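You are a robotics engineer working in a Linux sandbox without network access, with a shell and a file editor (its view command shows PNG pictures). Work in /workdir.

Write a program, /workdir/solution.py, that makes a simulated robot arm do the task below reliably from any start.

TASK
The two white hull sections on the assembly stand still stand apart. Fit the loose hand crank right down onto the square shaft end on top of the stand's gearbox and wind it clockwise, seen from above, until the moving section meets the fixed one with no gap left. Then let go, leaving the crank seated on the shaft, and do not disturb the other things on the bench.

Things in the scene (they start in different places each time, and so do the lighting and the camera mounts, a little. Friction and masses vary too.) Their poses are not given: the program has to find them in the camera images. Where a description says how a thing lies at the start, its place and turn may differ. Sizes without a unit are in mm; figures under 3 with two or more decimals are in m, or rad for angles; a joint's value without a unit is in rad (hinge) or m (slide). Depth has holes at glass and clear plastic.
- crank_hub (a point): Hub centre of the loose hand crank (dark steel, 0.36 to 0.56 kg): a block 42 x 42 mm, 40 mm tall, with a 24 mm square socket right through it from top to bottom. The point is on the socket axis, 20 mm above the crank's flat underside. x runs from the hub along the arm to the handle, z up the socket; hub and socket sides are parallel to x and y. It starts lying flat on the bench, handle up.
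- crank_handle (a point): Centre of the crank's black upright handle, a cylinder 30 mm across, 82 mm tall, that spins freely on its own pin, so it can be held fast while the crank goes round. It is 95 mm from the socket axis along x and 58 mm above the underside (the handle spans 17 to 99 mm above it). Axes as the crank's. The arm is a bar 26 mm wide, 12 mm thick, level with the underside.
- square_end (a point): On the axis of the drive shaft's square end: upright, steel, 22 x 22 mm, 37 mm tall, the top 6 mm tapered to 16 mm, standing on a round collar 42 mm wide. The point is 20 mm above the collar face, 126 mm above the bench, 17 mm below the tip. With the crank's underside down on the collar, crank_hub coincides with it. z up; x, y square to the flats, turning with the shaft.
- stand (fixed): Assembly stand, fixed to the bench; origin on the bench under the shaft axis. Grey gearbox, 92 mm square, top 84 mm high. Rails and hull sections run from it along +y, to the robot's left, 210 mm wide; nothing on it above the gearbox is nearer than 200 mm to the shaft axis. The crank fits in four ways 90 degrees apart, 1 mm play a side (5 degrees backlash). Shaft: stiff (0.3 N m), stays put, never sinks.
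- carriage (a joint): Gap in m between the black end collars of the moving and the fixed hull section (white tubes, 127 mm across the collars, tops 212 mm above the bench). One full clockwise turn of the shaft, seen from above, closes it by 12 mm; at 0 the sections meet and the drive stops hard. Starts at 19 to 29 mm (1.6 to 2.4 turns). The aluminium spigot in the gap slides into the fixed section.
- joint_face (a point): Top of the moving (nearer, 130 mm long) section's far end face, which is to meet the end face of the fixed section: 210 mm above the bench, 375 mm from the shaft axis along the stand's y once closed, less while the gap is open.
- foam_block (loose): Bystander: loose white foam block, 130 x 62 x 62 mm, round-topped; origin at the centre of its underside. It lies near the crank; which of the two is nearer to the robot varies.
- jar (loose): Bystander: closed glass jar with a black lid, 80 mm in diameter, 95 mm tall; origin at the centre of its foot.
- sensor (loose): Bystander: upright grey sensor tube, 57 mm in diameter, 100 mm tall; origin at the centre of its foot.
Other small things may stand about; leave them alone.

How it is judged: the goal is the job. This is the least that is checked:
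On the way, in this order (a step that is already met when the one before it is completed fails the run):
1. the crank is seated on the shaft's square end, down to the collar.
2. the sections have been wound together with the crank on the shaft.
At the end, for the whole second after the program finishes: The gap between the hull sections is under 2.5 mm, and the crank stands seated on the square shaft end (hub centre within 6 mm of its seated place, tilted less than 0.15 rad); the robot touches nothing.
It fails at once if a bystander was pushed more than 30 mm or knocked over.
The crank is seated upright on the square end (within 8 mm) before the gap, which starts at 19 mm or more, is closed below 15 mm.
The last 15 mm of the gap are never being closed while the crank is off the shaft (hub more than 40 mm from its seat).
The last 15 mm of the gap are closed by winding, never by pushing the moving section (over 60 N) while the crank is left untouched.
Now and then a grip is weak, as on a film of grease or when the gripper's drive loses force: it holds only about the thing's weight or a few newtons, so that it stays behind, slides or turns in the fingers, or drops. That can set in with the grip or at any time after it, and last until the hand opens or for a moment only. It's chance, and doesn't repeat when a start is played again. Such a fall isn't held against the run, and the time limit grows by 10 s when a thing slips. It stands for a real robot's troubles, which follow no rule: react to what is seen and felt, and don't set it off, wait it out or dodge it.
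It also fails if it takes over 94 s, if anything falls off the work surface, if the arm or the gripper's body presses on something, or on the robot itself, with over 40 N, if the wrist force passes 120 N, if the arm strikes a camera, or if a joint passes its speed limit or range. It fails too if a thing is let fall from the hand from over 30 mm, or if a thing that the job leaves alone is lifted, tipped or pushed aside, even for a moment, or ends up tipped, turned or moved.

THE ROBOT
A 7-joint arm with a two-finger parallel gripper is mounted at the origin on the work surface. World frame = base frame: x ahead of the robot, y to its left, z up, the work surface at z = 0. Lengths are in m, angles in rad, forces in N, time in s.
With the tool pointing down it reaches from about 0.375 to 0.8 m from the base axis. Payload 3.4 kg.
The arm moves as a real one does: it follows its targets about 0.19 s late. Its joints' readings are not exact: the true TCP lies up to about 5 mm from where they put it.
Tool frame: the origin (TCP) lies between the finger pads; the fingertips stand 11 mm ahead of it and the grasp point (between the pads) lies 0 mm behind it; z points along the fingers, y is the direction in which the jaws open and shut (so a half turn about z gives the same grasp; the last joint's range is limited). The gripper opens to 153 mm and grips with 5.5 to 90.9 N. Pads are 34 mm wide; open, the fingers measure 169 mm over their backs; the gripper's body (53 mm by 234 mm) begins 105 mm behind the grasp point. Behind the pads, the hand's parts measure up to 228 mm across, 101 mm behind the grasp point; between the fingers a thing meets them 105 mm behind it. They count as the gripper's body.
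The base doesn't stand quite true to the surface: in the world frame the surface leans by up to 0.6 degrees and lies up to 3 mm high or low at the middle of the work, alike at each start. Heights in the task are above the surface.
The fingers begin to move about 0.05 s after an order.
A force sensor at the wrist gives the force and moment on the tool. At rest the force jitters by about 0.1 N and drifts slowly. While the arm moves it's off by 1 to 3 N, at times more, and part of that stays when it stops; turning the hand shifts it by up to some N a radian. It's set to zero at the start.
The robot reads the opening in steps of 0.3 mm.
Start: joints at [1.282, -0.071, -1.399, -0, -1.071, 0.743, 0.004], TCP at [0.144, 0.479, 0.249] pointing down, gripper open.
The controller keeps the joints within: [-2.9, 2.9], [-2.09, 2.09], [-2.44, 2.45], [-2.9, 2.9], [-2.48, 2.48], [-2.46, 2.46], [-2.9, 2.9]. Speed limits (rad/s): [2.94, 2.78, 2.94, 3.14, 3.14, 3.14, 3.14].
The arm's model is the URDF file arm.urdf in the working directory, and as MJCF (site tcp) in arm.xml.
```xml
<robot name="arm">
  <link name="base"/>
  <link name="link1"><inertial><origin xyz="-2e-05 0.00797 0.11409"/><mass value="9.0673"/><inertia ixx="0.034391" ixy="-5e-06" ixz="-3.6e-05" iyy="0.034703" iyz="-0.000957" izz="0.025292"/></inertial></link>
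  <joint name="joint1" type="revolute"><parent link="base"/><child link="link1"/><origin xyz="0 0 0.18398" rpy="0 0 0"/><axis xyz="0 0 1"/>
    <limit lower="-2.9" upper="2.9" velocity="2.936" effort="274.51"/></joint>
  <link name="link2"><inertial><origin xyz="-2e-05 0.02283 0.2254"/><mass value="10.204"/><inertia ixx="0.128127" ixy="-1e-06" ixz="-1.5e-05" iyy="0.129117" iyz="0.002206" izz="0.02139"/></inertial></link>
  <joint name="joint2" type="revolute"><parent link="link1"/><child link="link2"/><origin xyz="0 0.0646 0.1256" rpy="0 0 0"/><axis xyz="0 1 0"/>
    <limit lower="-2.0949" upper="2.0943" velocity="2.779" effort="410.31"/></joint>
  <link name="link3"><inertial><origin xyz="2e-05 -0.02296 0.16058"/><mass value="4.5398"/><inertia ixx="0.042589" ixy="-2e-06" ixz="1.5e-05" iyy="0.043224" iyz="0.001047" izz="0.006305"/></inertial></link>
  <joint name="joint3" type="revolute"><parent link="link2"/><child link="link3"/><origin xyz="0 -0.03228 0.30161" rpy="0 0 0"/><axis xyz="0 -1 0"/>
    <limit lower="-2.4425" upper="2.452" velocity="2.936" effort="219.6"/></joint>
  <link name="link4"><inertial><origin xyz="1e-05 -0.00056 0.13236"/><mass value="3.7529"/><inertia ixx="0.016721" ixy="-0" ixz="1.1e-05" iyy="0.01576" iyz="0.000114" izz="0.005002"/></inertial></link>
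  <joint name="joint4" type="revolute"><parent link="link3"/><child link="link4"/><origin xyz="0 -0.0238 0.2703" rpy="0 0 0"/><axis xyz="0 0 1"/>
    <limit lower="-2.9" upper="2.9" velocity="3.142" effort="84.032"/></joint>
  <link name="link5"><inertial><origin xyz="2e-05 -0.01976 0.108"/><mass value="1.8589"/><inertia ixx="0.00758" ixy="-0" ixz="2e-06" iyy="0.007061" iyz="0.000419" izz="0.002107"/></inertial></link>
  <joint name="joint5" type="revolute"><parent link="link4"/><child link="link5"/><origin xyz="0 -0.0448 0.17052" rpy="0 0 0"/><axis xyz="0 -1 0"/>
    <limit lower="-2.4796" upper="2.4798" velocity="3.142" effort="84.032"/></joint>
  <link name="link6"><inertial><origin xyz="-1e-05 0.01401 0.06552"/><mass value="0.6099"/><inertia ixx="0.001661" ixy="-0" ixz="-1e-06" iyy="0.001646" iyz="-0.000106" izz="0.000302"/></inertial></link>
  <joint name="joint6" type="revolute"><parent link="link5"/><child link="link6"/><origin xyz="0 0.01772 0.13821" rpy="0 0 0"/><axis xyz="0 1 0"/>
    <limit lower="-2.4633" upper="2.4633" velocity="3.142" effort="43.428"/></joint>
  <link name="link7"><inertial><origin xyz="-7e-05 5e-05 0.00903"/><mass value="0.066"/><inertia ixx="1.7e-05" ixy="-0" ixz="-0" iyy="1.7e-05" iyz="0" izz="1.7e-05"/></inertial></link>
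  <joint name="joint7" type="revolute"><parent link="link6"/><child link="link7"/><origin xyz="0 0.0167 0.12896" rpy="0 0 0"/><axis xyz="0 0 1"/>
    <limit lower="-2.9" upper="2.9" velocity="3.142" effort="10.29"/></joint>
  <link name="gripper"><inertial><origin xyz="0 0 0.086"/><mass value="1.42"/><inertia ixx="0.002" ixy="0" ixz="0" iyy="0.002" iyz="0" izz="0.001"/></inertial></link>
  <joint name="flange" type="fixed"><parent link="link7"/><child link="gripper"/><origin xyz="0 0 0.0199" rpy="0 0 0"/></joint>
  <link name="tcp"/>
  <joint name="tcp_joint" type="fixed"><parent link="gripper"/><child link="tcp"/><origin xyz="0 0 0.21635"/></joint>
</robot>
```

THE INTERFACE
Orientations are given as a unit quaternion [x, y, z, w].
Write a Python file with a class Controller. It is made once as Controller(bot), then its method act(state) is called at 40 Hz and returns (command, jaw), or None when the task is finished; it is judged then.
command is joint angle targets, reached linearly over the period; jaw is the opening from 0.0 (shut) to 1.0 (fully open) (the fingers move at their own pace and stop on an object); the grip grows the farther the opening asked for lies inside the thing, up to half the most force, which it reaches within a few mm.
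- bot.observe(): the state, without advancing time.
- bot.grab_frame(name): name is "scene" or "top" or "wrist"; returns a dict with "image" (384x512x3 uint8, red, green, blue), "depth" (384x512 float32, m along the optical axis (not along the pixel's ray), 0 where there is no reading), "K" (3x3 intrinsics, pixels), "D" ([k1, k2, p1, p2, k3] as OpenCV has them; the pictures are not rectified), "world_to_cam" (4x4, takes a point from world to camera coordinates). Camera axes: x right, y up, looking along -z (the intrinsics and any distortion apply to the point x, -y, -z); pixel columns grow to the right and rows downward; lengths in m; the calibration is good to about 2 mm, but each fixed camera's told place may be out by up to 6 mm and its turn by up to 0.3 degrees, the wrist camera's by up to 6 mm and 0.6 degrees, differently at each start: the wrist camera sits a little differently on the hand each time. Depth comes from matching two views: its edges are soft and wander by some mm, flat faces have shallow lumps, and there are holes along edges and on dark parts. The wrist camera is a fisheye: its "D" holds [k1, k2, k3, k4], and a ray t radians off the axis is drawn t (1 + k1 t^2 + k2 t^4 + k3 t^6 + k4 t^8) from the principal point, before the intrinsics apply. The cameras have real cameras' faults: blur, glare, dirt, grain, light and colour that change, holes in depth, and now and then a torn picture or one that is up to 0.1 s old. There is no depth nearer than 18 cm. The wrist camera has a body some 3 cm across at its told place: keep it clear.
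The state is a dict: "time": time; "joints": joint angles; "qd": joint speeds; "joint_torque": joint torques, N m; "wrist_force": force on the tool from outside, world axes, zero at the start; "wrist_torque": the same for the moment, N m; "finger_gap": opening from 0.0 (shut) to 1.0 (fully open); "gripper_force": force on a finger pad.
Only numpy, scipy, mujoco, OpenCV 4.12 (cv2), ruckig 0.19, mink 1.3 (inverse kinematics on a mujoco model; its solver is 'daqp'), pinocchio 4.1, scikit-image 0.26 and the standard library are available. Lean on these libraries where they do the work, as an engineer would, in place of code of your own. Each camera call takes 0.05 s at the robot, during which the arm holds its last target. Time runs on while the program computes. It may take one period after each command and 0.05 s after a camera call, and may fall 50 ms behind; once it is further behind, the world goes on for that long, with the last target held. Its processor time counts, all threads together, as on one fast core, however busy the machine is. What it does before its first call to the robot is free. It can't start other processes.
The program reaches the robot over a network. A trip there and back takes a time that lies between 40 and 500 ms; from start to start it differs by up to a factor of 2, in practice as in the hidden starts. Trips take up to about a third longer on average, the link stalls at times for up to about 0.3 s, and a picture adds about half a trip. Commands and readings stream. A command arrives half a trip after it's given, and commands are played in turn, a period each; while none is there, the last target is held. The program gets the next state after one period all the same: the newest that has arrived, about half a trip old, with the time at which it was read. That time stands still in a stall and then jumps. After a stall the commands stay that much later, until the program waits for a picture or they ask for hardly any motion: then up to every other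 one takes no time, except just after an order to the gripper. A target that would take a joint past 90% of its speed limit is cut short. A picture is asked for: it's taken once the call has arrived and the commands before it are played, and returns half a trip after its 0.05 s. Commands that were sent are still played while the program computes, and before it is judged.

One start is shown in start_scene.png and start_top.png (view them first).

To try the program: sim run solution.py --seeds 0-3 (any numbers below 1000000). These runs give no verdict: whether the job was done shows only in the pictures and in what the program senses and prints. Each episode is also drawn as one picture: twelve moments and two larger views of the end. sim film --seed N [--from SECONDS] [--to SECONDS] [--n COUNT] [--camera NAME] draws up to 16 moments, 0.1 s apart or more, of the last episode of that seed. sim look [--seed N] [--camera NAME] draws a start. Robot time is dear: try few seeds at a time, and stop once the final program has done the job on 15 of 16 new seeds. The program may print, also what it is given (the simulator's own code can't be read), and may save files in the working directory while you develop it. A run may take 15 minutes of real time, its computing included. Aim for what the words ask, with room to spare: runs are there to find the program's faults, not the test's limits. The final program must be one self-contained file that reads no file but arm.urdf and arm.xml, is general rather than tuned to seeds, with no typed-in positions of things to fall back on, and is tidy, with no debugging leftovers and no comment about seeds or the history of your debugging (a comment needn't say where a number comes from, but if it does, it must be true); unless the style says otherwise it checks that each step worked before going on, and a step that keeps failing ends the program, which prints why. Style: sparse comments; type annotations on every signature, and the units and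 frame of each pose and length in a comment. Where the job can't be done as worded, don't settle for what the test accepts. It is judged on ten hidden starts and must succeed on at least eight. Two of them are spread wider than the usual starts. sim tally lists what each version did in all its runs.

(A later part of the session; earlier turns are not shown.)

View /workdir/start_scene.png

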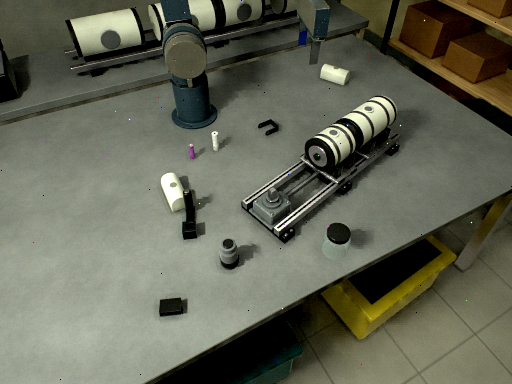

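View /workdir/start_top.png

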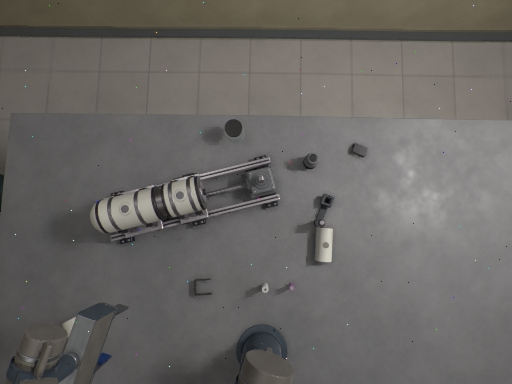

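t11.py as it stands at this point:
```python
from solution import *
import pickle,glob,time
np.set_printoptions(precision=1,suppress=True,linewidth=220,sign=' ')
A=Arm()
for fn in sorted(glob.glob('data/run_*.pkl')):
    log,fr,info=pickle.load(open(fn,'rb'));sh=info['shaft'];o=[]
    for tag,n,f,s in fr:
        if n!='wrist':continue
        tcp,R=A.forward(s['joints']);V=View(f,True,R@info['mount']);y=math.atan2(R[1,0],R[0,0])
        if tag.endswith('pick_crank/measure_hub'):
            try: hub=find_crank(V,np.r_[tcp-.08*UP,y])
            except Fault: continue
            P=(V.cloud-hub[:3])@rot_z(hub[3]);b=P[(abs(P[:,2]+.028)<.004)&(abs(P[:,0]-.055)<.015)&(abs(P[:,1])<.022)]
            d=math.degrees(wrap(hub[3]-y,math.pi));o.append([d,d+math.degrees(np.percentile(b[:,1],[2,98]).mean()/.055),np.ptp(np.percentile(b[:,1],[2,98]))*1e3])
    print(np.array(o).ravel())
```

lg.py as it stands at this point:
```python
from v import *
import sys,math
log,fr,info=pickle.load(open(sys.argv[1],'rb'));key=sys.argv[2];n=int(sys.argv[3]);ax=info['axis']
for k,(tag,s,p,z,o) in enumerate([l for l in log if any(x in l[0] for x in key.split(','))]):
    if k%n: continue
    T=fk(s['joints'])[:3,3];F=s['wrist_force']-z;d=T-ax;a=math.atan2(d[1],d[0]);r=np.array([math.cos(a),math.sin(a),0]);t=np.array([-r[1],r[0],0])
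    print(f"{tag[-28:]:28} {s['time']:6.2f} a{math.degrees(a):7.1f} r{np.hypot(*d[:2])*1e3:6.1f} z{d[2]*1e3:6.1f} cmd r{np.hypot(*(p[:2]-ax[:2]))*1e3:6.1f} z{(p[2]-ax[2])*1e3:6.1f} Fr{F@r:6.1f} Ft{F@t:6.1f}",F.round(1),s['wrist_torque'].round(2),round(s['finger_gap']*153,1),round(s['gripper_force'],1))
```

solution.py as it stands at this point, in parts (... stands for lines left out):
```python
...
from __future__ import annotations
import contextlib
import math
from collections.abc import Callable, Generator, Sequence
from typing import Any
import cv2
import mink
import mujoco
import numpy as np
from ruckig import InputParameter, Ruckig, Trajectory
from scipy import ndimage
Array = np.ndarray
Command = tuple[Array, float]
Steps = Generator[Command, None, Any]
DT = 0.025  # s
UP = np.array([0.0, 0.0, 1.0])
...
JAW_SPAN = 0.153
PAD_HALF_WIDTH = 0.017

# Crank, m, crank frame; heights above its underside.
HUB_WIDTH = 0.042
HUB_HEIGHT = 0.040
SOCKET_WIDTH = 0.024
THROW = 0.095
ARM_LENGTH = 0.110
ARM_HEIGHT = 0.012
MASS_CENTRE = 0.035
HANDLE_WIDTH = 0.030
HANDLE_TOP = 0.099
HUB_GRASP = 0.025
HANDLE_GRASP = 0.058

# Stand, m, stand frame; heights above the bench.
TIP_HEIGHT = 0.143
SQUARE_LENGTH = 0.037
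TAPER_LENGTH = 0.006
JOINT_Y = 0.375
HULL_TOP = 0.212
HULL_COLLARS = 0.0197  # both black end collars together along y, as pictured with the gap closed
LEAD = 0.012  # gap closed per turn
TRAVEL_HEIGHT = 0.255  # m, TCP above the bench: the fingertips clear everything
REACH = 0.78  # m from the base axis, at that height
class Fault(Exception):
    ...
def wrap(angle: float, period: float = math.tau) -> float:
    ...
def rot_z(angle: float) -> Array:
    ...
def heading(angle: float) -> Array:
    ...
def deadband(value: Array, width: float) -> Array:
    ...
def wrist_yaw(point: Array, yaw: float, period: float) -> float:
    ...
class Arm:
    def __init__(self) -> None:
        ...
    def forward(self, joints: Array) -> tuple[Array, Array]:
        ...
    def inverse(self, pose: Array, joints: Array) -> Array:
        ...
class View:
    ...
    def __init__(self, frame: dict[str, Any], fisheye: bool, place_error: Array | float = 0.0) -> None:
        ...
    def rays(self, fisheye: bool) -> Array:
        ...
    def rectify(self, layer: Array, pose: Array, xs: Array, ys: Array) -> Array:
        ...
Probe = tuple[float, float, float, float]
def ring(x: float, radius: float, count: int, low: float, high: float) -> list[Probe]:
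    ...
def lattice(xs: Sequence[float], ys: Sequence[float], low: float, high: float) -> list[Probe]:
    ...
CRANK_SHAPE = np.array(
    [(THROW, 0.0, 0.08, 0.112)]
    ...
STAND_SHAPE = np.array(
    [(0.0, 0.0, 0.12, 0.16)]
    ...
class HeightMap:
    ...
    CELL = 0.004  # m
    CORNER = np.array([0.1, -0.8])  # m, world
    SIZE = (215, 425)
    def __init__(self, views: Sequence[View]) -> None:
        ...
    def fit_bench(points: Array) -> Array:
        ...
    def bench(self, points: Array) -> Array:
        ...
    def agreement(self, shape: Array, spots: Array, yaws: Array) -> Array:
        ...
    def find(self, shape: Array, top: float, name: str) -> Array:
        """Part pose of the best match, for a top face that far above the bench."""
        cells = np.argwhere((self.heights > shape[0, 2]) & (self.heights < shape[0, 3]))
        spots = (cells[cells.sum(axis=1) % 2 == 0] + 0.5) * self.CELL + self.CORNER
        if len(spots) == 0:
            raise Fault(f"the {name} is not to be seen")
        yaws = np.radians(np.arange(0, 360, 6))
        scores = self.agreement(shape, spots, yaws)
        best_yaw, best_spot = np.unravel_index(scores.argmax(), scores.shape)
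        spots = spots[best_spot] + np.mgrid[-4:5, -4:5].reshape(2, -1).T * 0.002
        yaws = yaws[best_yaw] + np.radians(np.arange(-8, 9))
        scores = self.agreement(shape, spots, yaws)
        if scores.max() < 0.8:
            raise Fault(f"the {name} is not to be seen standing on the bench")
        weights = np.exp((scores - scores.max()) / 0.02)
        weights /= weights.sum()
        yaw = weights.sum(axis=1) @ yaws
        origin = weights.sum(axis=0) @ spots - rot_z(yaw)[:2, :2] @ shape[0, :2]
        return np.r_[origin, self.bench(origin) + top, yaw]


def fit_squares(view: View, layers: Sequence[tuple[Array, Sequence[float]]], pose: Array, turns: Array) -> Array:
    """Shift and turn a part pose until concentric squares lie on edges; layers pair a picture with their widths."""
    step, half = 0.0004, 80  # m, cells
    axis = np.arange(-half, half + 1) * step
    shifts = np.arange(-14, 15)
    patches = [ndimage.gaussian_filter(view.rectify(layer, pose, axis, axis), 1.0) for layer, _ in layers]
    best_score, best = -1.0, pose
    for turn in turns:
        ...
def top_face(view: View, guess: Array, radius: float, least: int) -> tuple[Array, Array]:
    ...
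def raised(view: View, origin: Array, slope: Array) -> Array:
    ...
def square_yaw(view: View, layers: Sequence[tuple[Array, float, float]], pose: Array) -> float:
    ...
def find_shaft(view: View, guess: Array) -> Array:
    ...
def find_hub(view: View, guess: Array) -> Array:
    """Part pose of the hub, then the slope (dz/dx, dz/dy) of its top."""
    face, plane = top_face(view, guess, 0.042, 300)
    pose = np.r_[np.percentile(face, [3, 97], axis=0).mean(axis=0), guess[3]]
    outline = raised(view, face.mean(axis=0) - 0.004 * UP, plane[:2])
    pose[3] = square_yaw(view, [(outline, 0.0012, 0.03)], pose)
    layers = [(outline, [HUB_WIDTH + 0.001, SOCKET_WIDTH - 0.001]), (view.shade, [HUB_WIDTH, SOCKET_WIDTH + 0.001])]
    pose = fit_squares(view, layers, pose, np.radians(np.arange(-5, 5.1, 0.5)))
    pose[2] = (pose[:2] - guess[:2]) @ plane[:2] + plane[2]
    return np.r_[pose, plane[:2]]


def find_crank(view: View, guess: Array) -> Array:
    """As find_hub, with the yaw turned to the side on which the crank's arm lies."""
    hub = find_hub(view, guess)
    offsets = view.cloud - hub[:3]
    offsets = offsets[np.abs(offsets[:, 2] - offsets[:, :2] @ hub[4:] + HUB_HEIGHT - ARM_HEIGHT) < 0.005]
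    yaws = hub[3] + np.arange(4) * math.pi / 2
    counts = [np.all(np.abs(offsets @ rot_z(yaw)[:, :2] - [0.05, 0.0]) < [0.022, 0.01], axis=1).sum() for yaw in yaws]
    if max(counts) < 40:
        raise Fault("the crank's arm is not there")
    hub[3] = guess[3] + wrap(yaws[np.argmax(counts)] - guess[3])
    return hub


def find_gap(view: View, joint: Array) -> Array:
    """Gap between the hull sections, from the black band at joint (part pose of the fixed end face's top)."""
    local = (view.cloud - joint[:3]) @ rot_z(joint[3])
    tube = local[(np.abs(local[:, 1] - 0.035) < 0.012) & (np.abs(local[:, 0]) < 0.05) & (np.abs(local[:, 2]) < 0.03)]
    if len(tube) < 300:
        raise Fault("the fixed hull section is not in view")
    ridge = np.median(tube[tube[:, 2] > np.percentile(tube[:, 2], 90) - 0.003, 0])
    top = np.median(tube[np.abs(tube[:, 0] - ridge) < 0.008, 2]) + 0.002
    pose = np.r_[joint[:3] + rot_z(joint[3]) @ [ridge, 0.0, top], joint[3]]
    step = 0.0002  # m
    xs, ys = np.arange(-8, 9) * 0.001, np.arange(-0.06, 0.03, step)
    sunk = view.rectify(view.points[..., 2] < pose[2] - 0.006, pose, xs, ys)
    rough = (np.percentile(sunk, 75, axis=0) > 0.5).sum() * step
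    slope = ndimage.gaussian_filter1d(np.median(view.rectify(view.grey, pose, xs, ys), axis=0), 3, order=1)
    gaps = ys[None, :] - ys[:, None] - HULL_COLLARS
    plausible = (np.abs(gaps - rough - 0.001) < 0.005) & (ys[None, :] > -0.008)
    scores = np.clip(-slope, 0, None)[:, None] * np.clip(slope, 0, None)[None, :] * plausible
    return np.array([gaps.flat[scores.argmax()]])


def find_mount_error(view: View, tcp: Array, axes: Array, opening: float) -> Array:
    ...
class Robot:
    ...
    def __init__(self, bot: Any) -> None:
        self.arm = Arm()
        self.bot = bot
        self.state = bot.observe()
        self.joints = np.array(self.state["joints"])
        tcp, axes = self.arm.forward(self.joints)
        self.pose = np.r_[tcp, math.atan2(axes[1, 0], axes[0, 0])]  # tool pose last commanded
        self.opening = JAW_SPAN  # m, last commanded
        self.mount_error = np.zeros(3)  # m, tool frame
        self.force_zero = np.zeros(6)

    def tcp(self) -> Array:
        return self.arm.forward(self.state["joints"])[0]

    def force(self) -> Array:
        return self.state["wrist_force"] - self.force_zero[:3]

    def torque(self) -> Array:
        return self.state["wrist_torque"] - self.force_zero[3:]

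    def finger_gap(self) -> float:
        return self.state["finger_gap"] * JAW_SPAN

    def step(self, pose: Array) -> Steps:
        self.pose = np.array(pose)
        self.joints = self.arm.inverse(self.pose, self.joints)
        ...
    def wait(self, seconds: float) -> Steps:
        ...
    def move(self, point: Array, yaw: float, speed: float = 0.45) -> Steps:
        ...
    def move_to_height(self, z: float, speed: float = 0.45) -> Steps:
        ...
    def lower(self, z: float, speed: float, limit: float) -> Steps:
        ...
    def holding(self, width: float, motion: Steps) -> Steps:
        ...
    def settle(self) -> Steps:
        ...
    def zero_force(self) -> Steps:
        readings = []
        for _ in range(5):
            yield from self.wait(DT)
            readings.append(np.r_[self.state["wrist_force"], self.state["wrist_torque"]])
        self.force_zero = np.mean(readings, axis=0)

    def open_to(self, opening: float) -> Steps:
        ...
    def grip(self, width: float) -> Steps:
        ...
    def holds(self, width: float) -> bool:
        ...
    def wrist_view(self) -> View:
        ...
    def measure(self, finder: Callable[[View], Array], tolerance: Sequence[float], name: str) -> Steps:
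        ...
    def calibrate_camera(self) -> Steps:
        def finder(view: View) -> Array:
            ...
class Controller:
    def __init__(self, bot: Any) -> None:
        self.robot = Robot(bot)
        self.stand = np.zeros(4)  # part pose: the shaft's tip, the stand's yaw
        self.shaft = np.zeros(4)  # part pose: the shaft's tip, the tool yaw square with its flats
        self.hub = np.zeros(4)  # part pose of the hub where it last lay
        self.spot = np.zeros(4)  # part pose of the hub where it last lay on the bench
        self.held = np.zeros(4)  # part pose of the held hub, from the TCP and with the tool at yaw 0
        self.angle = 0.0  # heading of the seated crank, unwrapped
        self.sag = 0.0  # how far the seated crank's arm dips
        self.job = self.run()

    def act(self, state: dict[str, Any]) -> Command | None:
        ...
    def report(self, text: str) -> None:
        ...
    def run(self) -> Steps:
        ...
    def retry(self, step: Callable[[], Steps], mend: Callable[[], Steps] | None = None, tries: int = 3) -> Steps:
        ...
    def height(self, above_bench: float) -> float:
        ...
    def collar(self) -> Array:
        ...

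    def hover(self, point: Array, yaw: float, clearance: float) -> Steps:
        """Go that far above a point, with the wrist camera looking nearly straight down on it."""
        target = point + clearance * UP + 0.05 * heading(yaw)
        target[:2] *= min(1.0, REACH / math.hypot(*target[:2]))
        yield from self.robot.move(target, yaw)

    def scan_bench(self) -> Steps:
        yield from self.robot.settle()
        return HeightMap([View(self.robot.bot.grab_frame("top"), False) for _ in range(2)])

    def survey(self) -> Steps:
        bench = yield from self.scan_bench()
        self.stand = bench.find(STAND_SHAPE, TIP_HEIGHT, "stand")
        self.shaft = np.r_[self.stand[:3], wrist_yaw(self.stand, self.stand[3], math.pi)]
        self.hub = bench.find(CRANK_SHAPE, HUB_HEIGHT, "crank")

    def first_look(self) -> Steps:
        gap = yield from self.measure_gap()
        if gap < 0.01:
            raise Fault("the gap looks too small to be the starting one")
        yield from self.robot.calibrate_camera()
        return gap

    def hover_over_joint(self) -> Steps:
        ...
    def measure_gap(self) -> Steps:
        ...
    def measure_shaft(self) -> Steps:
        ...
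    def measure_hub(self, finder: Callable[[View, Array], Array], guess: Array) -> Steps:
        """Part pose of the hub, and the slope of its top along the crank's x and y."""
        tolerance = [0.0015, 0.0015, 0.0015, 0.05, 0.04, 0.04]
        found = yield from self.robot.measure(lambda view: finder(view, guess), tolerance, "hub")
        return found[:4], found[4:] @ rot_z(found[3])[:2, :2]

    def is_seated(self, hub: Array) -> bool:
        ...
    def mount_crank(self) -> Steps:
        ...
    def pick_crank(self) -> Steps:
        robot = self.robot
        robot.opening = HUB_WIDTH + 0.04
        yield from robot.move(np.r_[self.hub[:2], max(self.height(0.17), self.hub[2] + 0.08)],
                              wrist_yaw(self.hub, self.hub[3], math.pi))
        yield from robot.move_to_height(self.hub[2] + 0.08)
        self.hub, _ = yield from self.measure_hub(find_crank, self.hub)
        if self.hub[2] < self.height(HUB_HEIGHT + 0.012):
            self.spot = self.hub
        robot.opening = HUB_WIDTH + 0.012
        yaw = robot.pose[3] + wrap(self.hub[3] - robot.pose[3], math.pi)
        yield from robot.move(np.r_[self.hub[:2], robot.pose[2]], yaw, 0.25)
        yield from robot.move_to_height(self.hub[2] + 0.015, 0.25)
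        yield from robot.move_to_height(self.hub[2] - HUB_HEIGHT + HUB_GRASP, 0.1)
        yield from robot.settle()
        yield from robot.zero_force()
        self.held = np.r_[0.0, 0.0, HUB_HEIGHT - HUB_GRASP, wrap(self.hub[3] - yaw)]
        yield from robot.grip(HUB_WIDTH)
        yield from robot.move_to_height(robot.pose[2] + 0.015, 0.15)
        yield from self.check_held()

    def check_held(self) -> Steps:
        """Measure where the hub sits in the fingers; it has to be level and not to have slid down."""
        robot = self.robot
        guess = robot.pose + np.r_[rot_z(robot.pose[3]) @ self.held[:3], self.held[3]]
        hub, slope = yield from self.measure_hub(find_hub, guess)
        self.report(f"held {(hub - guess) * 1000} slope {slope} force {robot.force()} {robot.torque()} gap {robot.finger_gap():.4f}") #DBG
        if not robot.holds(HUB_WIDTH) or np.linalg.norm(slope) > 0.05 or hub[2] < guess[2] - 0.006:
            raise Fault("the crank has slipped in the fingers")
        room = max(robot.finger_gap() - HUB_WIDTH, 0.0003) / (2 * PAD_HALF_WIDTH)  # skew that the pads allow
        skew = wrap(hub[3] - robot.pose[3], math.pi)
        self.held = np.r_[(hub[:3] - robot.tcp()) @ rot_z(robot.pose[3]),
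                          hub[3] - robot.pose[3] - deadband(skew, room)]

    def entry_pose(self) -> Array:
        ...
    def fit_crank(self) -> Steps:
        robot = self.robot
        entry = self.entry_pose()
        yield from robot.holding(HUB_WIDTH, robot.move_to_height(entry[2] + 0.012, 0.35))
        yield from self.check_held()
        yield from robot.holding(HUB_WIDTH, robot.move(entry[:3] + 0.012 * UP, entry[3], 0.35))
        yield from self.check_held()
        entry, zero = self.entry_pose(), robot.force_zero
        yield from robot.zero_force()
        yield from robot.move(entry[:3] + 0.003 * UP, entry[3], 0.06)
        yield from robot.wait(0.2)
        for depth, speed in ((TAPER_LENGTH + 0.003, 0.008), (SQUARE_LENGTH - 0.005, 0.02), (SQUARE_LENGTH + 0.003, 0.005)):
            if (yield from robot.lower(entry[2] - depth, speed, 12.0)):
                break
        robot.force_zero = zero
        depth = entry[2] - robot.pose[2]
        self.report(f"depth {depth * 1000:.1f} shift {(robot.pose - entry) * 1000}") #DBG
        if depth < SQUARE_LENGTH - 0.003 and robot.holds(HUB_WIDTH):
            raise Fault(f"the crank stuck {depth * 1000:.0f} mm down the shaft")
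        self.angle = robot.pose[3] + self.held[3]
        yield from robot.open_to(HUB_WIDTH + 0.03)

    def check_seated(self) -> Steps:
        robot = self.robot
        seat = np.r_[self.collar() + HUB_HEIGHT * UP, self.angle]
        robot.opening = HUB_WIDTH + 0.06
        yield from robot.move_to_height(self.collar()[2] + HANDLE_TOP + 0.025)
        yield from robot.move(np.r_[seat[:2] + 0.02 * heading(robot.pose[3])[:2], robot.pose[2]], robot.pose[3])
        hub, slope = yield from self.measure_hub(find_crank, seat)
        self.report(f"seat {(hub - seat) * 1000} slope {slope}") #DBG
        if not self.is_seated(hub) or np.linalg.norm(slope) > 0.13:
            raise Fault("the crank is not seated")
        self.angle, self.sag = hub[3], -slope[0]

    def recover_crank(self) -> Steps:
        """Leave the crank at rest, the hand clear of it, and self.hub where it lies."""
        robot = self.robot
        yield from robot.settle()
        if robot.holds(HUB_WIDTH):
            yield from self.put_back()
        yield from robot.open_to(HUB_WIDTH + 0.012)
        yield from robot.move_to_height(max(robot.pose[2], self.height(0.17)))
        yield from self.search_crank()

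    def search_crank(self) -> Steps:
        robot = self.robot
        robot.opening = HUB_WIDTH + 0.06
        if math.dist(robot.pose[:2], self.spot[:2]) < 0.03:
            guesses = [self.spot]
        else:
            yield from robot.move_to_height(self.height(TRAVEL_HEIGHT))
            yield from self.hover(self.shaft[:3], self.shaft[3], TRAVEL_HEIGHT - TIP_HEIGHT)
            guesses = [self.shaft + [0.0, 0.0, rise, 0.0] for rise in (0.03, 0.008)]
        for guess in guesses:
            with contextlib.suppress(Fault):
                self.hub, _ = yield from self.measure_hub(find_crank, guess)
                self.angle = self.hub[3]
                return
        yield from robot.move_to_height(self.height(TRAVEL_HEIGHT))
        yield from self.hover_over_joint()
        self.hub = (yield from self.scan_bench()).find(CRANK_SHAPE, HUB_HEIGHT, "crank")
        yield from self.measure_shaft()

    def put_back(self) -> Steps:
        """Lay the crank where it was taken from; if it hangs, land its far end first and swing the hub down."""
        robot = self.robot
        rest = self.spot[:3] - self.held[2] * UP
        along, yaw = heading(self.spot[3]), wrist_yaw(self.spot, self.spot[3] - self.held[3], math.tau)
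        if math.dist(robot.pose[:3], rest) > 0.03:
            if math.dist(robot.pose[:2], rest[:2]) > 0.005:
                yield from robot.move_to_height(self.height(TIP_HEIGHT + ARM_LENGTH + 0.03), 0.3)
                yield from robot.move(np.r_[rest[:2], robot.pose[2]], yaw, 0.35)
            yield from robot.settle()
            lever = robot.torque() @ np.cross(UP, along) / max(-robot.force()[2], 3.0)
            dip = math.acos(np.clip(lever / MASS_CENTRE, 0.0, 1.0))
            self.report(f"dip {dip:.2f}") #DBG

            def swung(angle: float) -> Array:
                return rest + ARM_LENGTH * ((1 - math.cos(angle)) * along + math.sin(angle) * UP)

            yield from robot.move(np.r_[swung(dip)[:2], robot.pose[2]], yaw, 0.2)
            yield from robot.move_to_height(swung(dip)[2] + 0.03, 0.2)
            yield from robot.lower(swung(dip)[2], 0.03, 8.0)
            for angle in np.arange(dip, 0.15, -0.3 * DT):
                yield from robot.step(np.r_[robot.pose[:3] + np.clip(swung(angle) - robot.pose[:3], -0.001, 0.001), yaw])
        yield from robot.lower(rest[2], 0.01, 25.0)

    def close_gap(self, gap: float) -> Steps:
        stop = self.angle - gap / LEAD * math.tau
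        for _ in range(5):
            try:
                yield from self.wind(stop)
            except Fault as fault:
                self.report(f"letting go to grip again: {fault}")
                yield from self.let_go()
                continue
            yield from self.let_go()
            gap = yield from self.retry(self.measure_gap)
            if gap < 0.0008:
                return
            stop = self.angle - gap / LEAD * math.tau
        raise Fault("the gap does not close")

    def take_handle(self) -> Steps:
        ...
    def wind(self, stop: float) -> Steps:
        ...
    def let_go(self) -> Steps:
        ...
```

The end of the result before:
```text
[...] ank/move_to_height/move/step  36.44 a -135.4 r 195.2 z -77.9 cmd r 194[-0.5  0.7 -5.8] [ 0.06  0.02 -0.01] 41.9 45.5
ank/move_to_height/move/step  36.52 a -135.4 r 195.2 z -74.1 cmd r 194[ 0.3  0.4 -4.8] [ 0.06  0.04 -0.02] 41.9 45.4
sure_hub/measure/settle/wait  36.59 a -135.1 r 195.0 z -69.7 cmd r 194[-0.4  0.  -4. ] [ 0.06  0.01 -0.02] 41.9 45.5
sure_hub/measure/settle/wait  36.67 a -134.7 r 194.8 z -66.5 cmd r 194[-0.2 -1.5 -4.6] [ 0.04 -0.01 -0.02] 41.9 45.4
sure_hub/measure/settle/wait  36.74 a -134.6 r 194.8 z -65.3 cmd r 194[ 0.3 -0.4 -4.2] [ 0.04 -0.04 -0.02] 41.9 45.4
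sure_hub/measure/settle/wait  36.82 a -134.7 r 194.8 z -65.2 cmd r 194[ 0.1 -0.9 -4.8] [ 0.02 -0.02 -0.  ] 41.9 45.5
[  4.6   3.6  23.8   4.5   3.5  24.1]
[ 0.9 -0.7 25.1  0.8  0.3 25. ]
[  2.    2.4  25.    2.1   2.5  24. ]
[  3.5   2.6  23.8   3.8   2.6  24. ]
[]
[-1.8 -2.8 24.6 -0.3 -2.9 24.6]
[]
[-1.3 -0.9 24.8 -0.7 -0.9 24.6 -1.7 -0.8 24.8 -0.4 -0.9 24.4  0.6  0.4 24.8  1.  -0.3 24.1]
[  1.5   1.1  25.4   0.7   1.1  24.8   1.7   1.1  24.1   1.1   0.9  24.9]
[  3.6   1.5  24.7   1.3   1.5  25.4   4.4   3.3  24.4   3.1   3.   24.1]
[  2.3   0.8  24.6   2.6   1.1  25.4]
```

```bash
cd /workdir; python - <<'E'
s=open('solution.py').read()
def rep(a,b):
    global s
    assert s.count(a)==1,(s.count(a),a)
    s=s.replace(a,b)
def between(a,b,new):
    global s
    i=s.index(a);j=s.index(b,i);s=s[:i]+new+s[j:]
rep("MASS_CENTRE = 0.035\n","")
between('def find_crank(','def find_gap(','''def find_crank(view: View, guess: Array) -> Array:
    """As find_hub, with the yaw taken from the crank's arm."""
    hub = find_hub(view, guess)
    offsets = view.cloud - hub[:3]
    offsets = offsets[np.abs(offsets[:, 2] - offsets[:, :2] @ hub[4:] + HUB_HEIGHT - ARM_HEIGHT) < 0.004]
    station = 0.055  # m along the arm
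    bars = {}
    for yaw in hub[3] + np.arange(4) * math.pi / 2:
        local = offsets @ rot_z(yaw)
        bars[yaw] = local[(np.abs(local[:, 0] - station) < 0.015) & (np.abs(local[:, 1]) < 0.02), 1]
    yaw = max(bars, key=lambda key: np.sum(np.abs(bars[key]) < 0.01))
    if len(bars[yaw]) < 40:
        raise Fault("the crank's arm is not there")
    sides = np.percentile(bars[yaw], [2, 98])
    if abs(np.ptp(sides) - ARM_WIDTH) < 0.004:
        yaw += sides.mean() / station
    hub[3] = guess[3] + wrap(yaw - guess[3])
    return hub


''')
rep("ARM_HEIGHT = 0.012\n","ARM_WIDTH = 0.026\nARM_HEIGHT = 0.012\n")
rep('''    pose[2] = (pose[:2] - guess[:2])''','''    if np.sum(np.linalg.norm(face[:, :2] - pose[:2], axis=1) < 0.008) > 0.05 * len(face):
        raise Fault("the socket does not face up")
    pose[2] = (pose[:2] - guess[:2])''')
rep("tolerance = [0.0015, 0.0015, 0.0015, 0.05, 0.04, 0.04]","tolerance = [0.0015, 0.0015, 0.0015, 0.08, 0.04, 0.04]")
rep('''        return np.r_[origin, self.bench(origin) + top, yaw]
''','''        return np.r_[origin, self.bench(origin) + top, yaw]

    def free_place(self, near: Array, room: float) -> Array:
        """World xy at mid-reach, close to near, with that much (m) bare bench all round."""
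        bare = ndimage.median_filter(np.abs(np.nan_to_num(self.heights, nan=1.0)), 3) < 0.009
        clearance = np.minimum(ndimage.distance_transform_edt(bare).ravel() * self.CELL, room)
        places = (np.indices(self.SIZE).reshape(2, -1).T + 0.5) * self.CELL + self.CORNER
        cost = np.linalg.norm(places - near[:2], axis=1) - 20 * clearance
        cost[np.abs(np.linalg.norm(places, axis=1) - 0.59) > 0.09] = np.inf
        return places[cost.argmin()]
''')
rep('''    def torque(self) -> Array:
        return self.state["wrist_torque"] - self.force_zero[3:]

''','')
rep("self.force_zero[:3]","self.force_zero");rep("np.zeros(6)","np.zeros(3)")
rep('np.r_[self.state["wrist_force"], self.state["wrist_torque"]]','self.state["wrist_force"]')
rep(" {robot.torque()}","")
rep('''        self.spot = np.zeros(4)  # part pose of the hub where it last lay on the bench
''','''        self.bench: HeightMap | None = None
''')
rep('''        if self.hub[2] < self.height(HUB_HEIGHT + 0.012):
            self.spot = self.hub
''','')
between('    def scan_bench(','    def first_look(','''    def scan_bench(self) -> Steps:
        yield from self.robot.settle()
        self.bench = HeightMap([View(self.robot.bot.grab_frame("top"), False) for _ in range(2)])
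        self.hub = self.bench.find(CRANK_SHAPE, HUB_HEIGHT, "crank")

    def survey(self) -> Steps:
        yield from self.scan_bench()
        self.stand = self.bench.find(STAND_SHAPE, TIP_HEIGHT, "stand")
        self.shaft = np.r_[self.stand[:3], wrist_yaw(self.stand, self.stand[3], math.pi)]

''')
between('''        entry, zero = self''','    def check_seated(','''        entry = self.entry_pose()
        yield from robot.zero_force()
        yield from robot.move(entry[:3] + 0.003 * UP, entry[3], 0.06)
        yield from robot.wait(0.2)
        for depth, speed in ((TAPER_LENGTH + 0.003, 0.008), (SQUARE_LENGTH - 0.005, 0.02),
                             (SQUARE_LENGTH + 0.006, 0.005)):
            if (yield from robot.lower(entry[2] - depth, speed, 12.0)):
                break
        depth = entry[2] - robot.tcp()[2]
        self.report(f"depth {depth * 1000:.1f} shift {(robot.pose - entry) * 1000}") #DBG
        if depth < 2 * TAPER_LENGTH:
            raise Fault("the socket does not go over the square end")
        self.angle = robot.pose[3] + self.held[3]
        yield from robot.open_to(HUB_WIDTH + 0.03)

''')
between('    def recover_crank(','    def close_gap(','''    def recover_crank(self) -> Steps:
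        """Leave the crank at rest, the hand clear of it, and self.hub where it lies."""
        robot = self.robot
        yield from robot.settle()
        if robot.holds(HUB_WIDTH):
            if math.dist(robot.pose[:3], self.hub[:3]) > 0.02 or self.hub[2] > self.height(TIP_HEIGHT / 2):
                yield from self.lay_down()
            yield from robot.lower(self.hub[2] - HUB_HEIGHT + HUB_GRASP + 0.002, 0.012, 25.0)
        yield from robot.open_to(HUB_WIDTH + 0.012)
        yield from robot.move_to_height(max(robot.pose[2], self.height(0.17)))
        yield from self.search_crank()

    def lay_down(self) -> Steps:
        """Bring the crank down on bare bench. It may hang from the fingers, so swing it about its far end."""
        robot = self.robot
        along = heading(self.hub[3])
        end = np.r_[self.bench.free_place(self.hub, 0.15), self.height(0.0)]
        self.hub = np.r_[end - ARM_LENGTH * along + HUB_HEIGHT * UP, self.hub[3]]
        yaw = wrist_yaw(end, self.hub[3] - self.held[3], math.tau)
        strut = math.hypot(ARM_LENGTH, HUB_GRASP)  # m, from the far end to the TCP
        yield from robot.move_to_height(self.height(TIP_HEIGHT + strut + 0.02), 0.2)
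        yield from robot.move(np.r_[end[:2], robot.pose[2]], yaw, 0.3)
        yield from robot.move_to_height(end[2] + strut + 0.015, 0.25)
        yield from robot.settle()
        yield from robot.zero_force()
        yield from robot.lower(end[2] + strut - 0.004, 0.012, 8.0)
        for back in np.arange(0.0, ARM_LENGTH, 0.03 * DT):
            floor = end[2] + math.sqrt(strut ** 2 - back ** 2) - 0.004
            sink = np.clip(0.0008 * (25.0 - robot.force()[2]), -0.01, 0.02) * (1.0 + 3.0 * (back / strut) ** 2)
            z = max(robot.pose[2] - sink * DT, floor, end[2] + HUB_GRASP + 0.015)
            yield from robot.step(np.r_[(end - back * along)[:2], z, yaw])

    def search_crank(self) -> Steps:
        """Look where the crank was left, or on the shaft, and failing that all over the bench."""
        robot = self.robot
        robot.opening = HUB_WIDTH + 0.06
        guesses = []
        if math.dist(robot.pose[:2], self.shaft[:2]) < 0.06:
            yield from robot.move_to_height(self.height(TRAVEL_HEIGHT + 0.015))
            guesses = [self.shaft + [0.0, 0.0, rise, 0.0] for rise in (0.03, 0.008)]
        elif math.dist(robot.pose[:2], self.hub[:2]) < 0.03:
            guesses = [self.hub]
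        for guess in guesses:
            with contextlib.suppress(Fault):
                self.hub, _ = yield from self.measure_hub(find_crank, guess)
                self.angle = self.hub[3]
                return
        yield from robot.move_to_height(self.height(TRAVEL_HEIGHT + 0.015))
        yield from self.hover_over_joint()
        yield from self.retry(self.scan_bench)
        yield from robot.move(np.r_[self.hub[:2], robot.pose[2]], wrist_yaw(self.hub, self.hub[3], math.pi))

''')
open('solution.py','w').write(s)
E
python t11.py | tail -4
cat > inj2_tail.py <<'E'
_Dev = Controller
class Controller(_Dev):
    phase = 0; op = 0.0412; n = 0; last = None
    def act(s, st):
        if s.phase == 0 and s.log and WHEN(s): s.phase = 1
        if s.phase == 1:
            if st['gripper_force'] > 20: s.op += 0.00003
            elif st['gripper_force'] > FORCE: s.op += 0.000008
            else: s.n += 1
            if s.n > HOLD: s.phase = 2; print('injected', st['time'], s.op, st['gripper_force'], st['wrist_torque'])
            return s.last[0], s.op / JAW_SPAN
        s.last = super().act(st)
        return s.last
E
mk(){ cat solution.py dev_tail.py inj2_tail.py > $1; echo "$2" >> $1; }
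mk iD.py "WHEN=lambda s:'fit_crank/check_held' in s.log[-1][0]; FORCE=7; HOLD=25"
sim run iD.py --seeds 12
```

```text
[-0.9 -0.9 24.6 -0.9 -0.9 24.6 -0.8 -0.8 24.6 -0.8 -1.  24.5  0.4  0.4 24.9 -0.3 -0.3 24.2]
[  1.4   1.1  25.4   1.1   1.1  24.8   1.2   1.2  24.    0.4   0.8  24.8]
[  1.5   1.6  24.7   1.5   1.5  25.4   3.4   3.2  24.3   3.    3.   24.1]
[  0.8   0.6  24.3   1.1   0.9  25.3]
seed 12: ran (73.69 s, 1.18 s of it while the program computed)
  peaks (forces smoothed over 0.04 s; joint_speed as a share of its limit): {'wrist_N': 31.07, 'joint_speed': 0.47}
  printed:
    data/run_837733552.pkl
      2.8 s  gap 26.9 mm
     13.8 s  held [ 1.0526 -0.3487 -0.0916  0.7236] slope [0.0021 0.0068] force [-0.1981  0.0485 -4.6397] gap 0.0419
    injected 16.0 0.041864000000000054 5.811458230018616 [-0.1051  0.1085 -0.0781]
     17.0 s  trying again: cannot measure the hub: the socket does not face up
     34.6 s  held [  1.228   -0.2911  -0.1712 -14.0707] slope [0.0052 0.0056] force [ 0.0111 -0.0908 -4.7644] gap 0.0419
     36.2 s  held [ -0.9368   1.2609  -1.3672 -29.1136] slope [0.0046 0.0049] force [-0.048   0.2714 -4.5035] gap 0.0419
     38.8 s  held [ 0.1836 -0.6067  0.7368  9.4177] slope [0.0046 0.0071] force [-2.8996  0.3314 -4.8697] gap 0.0419
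     44.0 s  depth 37.2 shift [ -0.      0.    -37.195  -0.   ]
     46.3 s  seat [ 1.9466  0.159   1.3536 18.3905] slope [-0.0684  0.0023]
     46.3 s  crank seated
     65.9 s  stop 13.5 deg past expected, centre [ 2.647   0.1044 56.9688]
     69.4 s  seat [  0.1396  -1.8602   1.2735 152.0276] slope [-0.0711  0.0078]
     72.2 s  gap -0.2 mm
     72.2 s  done: the sections meet and the crank is seated
seed 12 drawn, picture: /workdir/pics/film_27_12.png
1 run
```

```bash
cd /workdir; sim film --seed 12 --from 16 --to 31 --n 16 --camera scene;  python lg.py data/run_837733552.pkl recover_crank 10 | cut -c1-70,100-
```

View /workdir/pics/part_2_12.png

```text
picture: /workdir/pics/part_2_12.png
ry/recover_crank/settle/wait  16.10 a  -68.9 r 306.8 z  74.2 cmd r 306[-0.1  0.1 -4.8] [-0.1   0.11 -0.08] 41.9 5.8
own/move_to_height/move/step  17.25 a  -68.9 r 306.8 z  74.4 cmd r 306[-0.1  0.1 -4.7] [-0.1   0.12 -0.08] 41.9 45.4
own/move_to_height/move/step  17.50 a  -69.0 r 306.1 z  78.3 cmd r 306[-1.   0.  -6.3] [-0.1   0.12 -0.08] 41.9 45.4
own/move_to_height/move/step  17.75 a  -68.9 r 307.0 z 114.9 cmd r 306[-2.1 -2.1 -5.6] [-0.11  0.1  -0.09] 41.9 45.4
ver_crank/lay_down/move/step  18.00 a  -68.6 r 308.5 z 160.8 cmd r 306[ 0.9 -0.6 -1.3] [-0.08  0.12 -0.07] 41.9 45.5
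ver_crank/lay_down/move/step  18.25 a  -68.9 r 307.0 z 168.8 cmd r 322[ 0.1  0.5 -4.4] [-0.03  0.11 -0.09] 41.9 45.5
ver_crank/lay_down/move/step  18.50 a  -73.8 r 319.9 z 168.2 cmd r 382[ 2.5  3.5 -5.3] [ 0.14 -0.15 -0.08] 41.9 45.4
ver_crank/lay_down/move/step  18.75 a  -86.5 r 375.2 z 169.0 cmd r 450[-1.   0.7 -3.8] [-0.11  0.12 -0.09] 41.9 45.5
own/move_to_height/move/step  19.00 a  -95.5 r 442.1 z 169.0 cmd r 463[-2.5 -1.5 -3.6] [-0.4   0.41 -0.08] 41.9 45.5
own/move_to_height/move/step  19.25 a  -97.4 r 461.7 z 169.2 cmd r 463[ 0.   0.  -4.3] [-0.16  0.13 -0.08] 41.9 45.4
own/move_to_height/move/step  19.50 a  -97.2 r 463.1 z 152.3 cmd r 463[ 0.1 -1.  -2.7] [-0.14  0.1  -0.08] 41.9 45.5
own/move_to_height/move/step  19.75 a  -97.4 r 461.6 z  95.3 cmd r 463[ 1.  -0.9 -4.5] [-0.09  0.15 -0.07] 41.9 45.4
own/move_to_height/move/step  20.00 a  -97.6 r 460.3 z  38.6 cmd r 463[ 0.5  0.7 -6.2] [-0.13  0.14 -0.08] 41.9 45.4
r_crank/lay_down/settle/wait  20.25 a  -97.4 r 462.1 z  23.2 cmd r 463[ 0.9 -0.3 -4. ] [-0.13  0.14 -0.09] 41.9 45.4
ank/lay_down/zero_force/wait  20.50 a  -97.4 r 463.5 z  23.3 cmd r 463[ 0.3  0.2 -4.4] [-0.11  0.14 -0.09] 41.9 45.5
er_crank/lay_down/lower/step  20.75 a  -97.4 r 463.2 z  22.3 cmd r 463[-0.2 -0.3 -0.1] [-0.11  0.14 -0.08] 41.9 45.5
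er_crank/lay_down/lower/step  21.00 a  -97.5 r 463.0 z  19.4 cmd r 463[0.1 0.2 0. ] [-0.1   0.13 -0.08] 41.9 45.4
er_crank/lay_down/lower/step  21.25 a  -97.5 r 463.0 z  16.4 cmd r 463[-0.5 -0.5  0.1] [-0.11  0.13 -0.08] 41.9 45.5
er_crank/lay_down/lower/step  21.50 a  -97.5 r 463.0 z  13.4 cmd r 463[ 0.  -0.1 -0.2] [-0.1   0.14 -0.08] 41.9 45.5
/recover_crank/lay_down/step  21.75 a  -97.5 r 463.0 z  11.1 cmd r 462[-1.3  1.  11.2] [ 0.35  0.51 -0.08] 41.9 45.5
/recover_crank/lay_down/step  22.00 a  -97.5 r 462.8 z  11.0 cmd r 454[-1.5  0.9 13. ] [ 0.19  0.54 -0.08] 41.9 45.5
/recover_crank/lay_down/step  22.25 a  -97.4 r 459.1 z  10.6 cmd r 447[-2.2 -3.9 18.9] [-1.57  0.95 -0.09] 41.9 45.5
/recover_crank/lay_down/step  22.50 a  -97.4 r 452.1 z   9.6 cmd r 439[-1.6 -3.  21.2] [-1.28  0.59 -0.08] 41.9 45.5
/recover_crank/lay_down/step  22.75 a  -97.4 r 444.5 z   8.1 cmd r 432[-0.6 -3.3 16.2] [-1.4   0.29 -0.07] 41.9 45.4
/recover_crank/lay_down/step  23.00 a  -97.5 r 436.8 z   6.2 cmd r 424[ 0.9 -3.5 14.6] [-1.48  0.15 -0.07] 41.9 45.4
/recover_crank/lay_down/step  23.25 a  -97.5 r 429.2 z   3.6 cmd r 417[ 0.3 -1.6 14.5] [-1.35  0.08 -0.06] 41.9 45.4
/recover_crank/lay_down/step  23.50 a  -97.5 r 421.6 z   0.6 cmd r 409[ 0.  -2.6 13. ] [-1.35  0.04 -0.05] 41.9 45.5
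/recover_crank/lay_down/step  23.75 a  -97.6 r 414.1 z  -2.9 cmd r 402[ 0.5 -2.6 13. ] [-1.35  0.   -0.05] 41.9 45.5
/recover_crank/lay_down/step  24.00 a  -97.6 r 406.2 z  -7.2 cmd r 394[ 0.4 -1.1 14.2] [-1.06 -0.04 -0.03] 41.9 45.5
/recover_crank/lay_down/step  24.25 a  -97.7 r 398.6 z -11.8 cmd r 387[ 0.2 -1.3 12.5] [-1.19 -0.03 -0.02] 41.9 45.5
/recover_crank/lay_down/step  24.50 a  -97.7 r 391.2 z -17.0 cmd r 379[ 1.2 -2.1 11. ] [-1.4   0.   -0.02] 41.9 45.5
/recover_crank/lay_down/step  24.75 a  -97.8 r 383.6 z -23.4 cmd r 372[ 1.  -0.2 13. ] [-1.13 -0.16  0.01] 41.9 45.5
/recover_crank/lay_down/step  25.00 a  -97.8 r 376.0 z -30.7 cmd r 364[ 1.  -1.2  9.8] [-1.3  -0.1   0.02] 41.9 45.5
/recover_crank/lay_down/step  25.25 a  -97.9 r 368.6 z -39.3 cmd r 357[ 0.7 -0.8  9.8] [-1.26 -0.16  0.05] 41.9 45.5
try/recover_crank/lower/step  25.50 a  -97.9 r 361.0 z -49.6 cmd r 353[-0.2 -2.7 10.1] [-1.47 -0.08  0.03] 41.9 45.5
try/recover_crank/lower/step  25.75 a  -98.2 r 354.5 z -56.9 cmd r 353[ 0.1 -1.8  8.9] [-1.37  0.08 -0.01] 41.9 45.4
try/recover_crank/lower/step  26.00 a  -98.2 r 353.3 z -59.4 cmd r 353[ 0.9  2.5 11.1] [-0.38 -0.04 -0.01] 41.9 45.5
try/recover_crank/lower/step  26.25 a  -98.2 r 352.9 z -62.5 cmd r 353[ 0.2  2.6 11.6] [-0.37  0.1  -0.04] 41.9 45.5
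try/recover_crank/lower/step  26.50 a  -98.3 r 352.8 z -65.6 cmd r 353[ 0.1  2.4 10.9] [-0.38  0.13 -0.07] 41.9 45.5
try/recover_crank/lower/step  26.75 a  -98.3 r 352.8 z -68.6 cmd r 353[ 0.2  2.4 10.7] [-0.39  0.14 -0.07] 41.9 45.4
try/recover_crank/lower/step  27.00 a  -98.3 r 352.8 z -71.6 cmd r 353[ 0.4  2.4 10.5] [-0.41  0.15 -0.09] 41.9 45.4
try/recover_crank/lower/step  27.25 a  -98.3 r 352.7 z -74.6 cmd r 353[ 0.1  2.5 10. ] [-0.4   0.18 -0.08] 41.9 45.5
y/recover_crank/open_to/wait  27.50 a  -98.3 r 352.6 z -77.8 cmd r 353[-0.4  0.2  4.7] [-0.08  0.14 -0.08] 44.5 0.0
ank/move_to_height/move/step  27.75 a  -98.3 r 352.4 z -79.7 cmd r 353[-0.4 -0.1  4.7] [-0.08  0.12 -0.08] 53.9 0.0
ank/move_to_height/move/step  28.00 a  -98.6 r 351.7 z -71.0 cmd r 353[-1.  -0.1  3.1] [-0.07  0.14 -0.08] 54.1 0.0
ank/move_to_height/move/step  28.25 a  -98.3 r 353.0 z  -8.8 cmd r 353[-0.1 -1.2  5.6] [-0.08  0.13 -0.08] 54.1 0.0
sure_hub/measure/settle/wait  28.50 a  -97.8 r 355.3 z  54.9 cmd r 353[-0.5 -0.4  6.4] [-0.09  0.13 -0.09] 54.1 0.0
sure_hub/measure/settle/wait  28.75 a  -98.3 r 353.3 z  62.5 cmd r 353[-0.1  0.2  4.5] [-0.07  0.14 -0.09] 85.3 0.0
```

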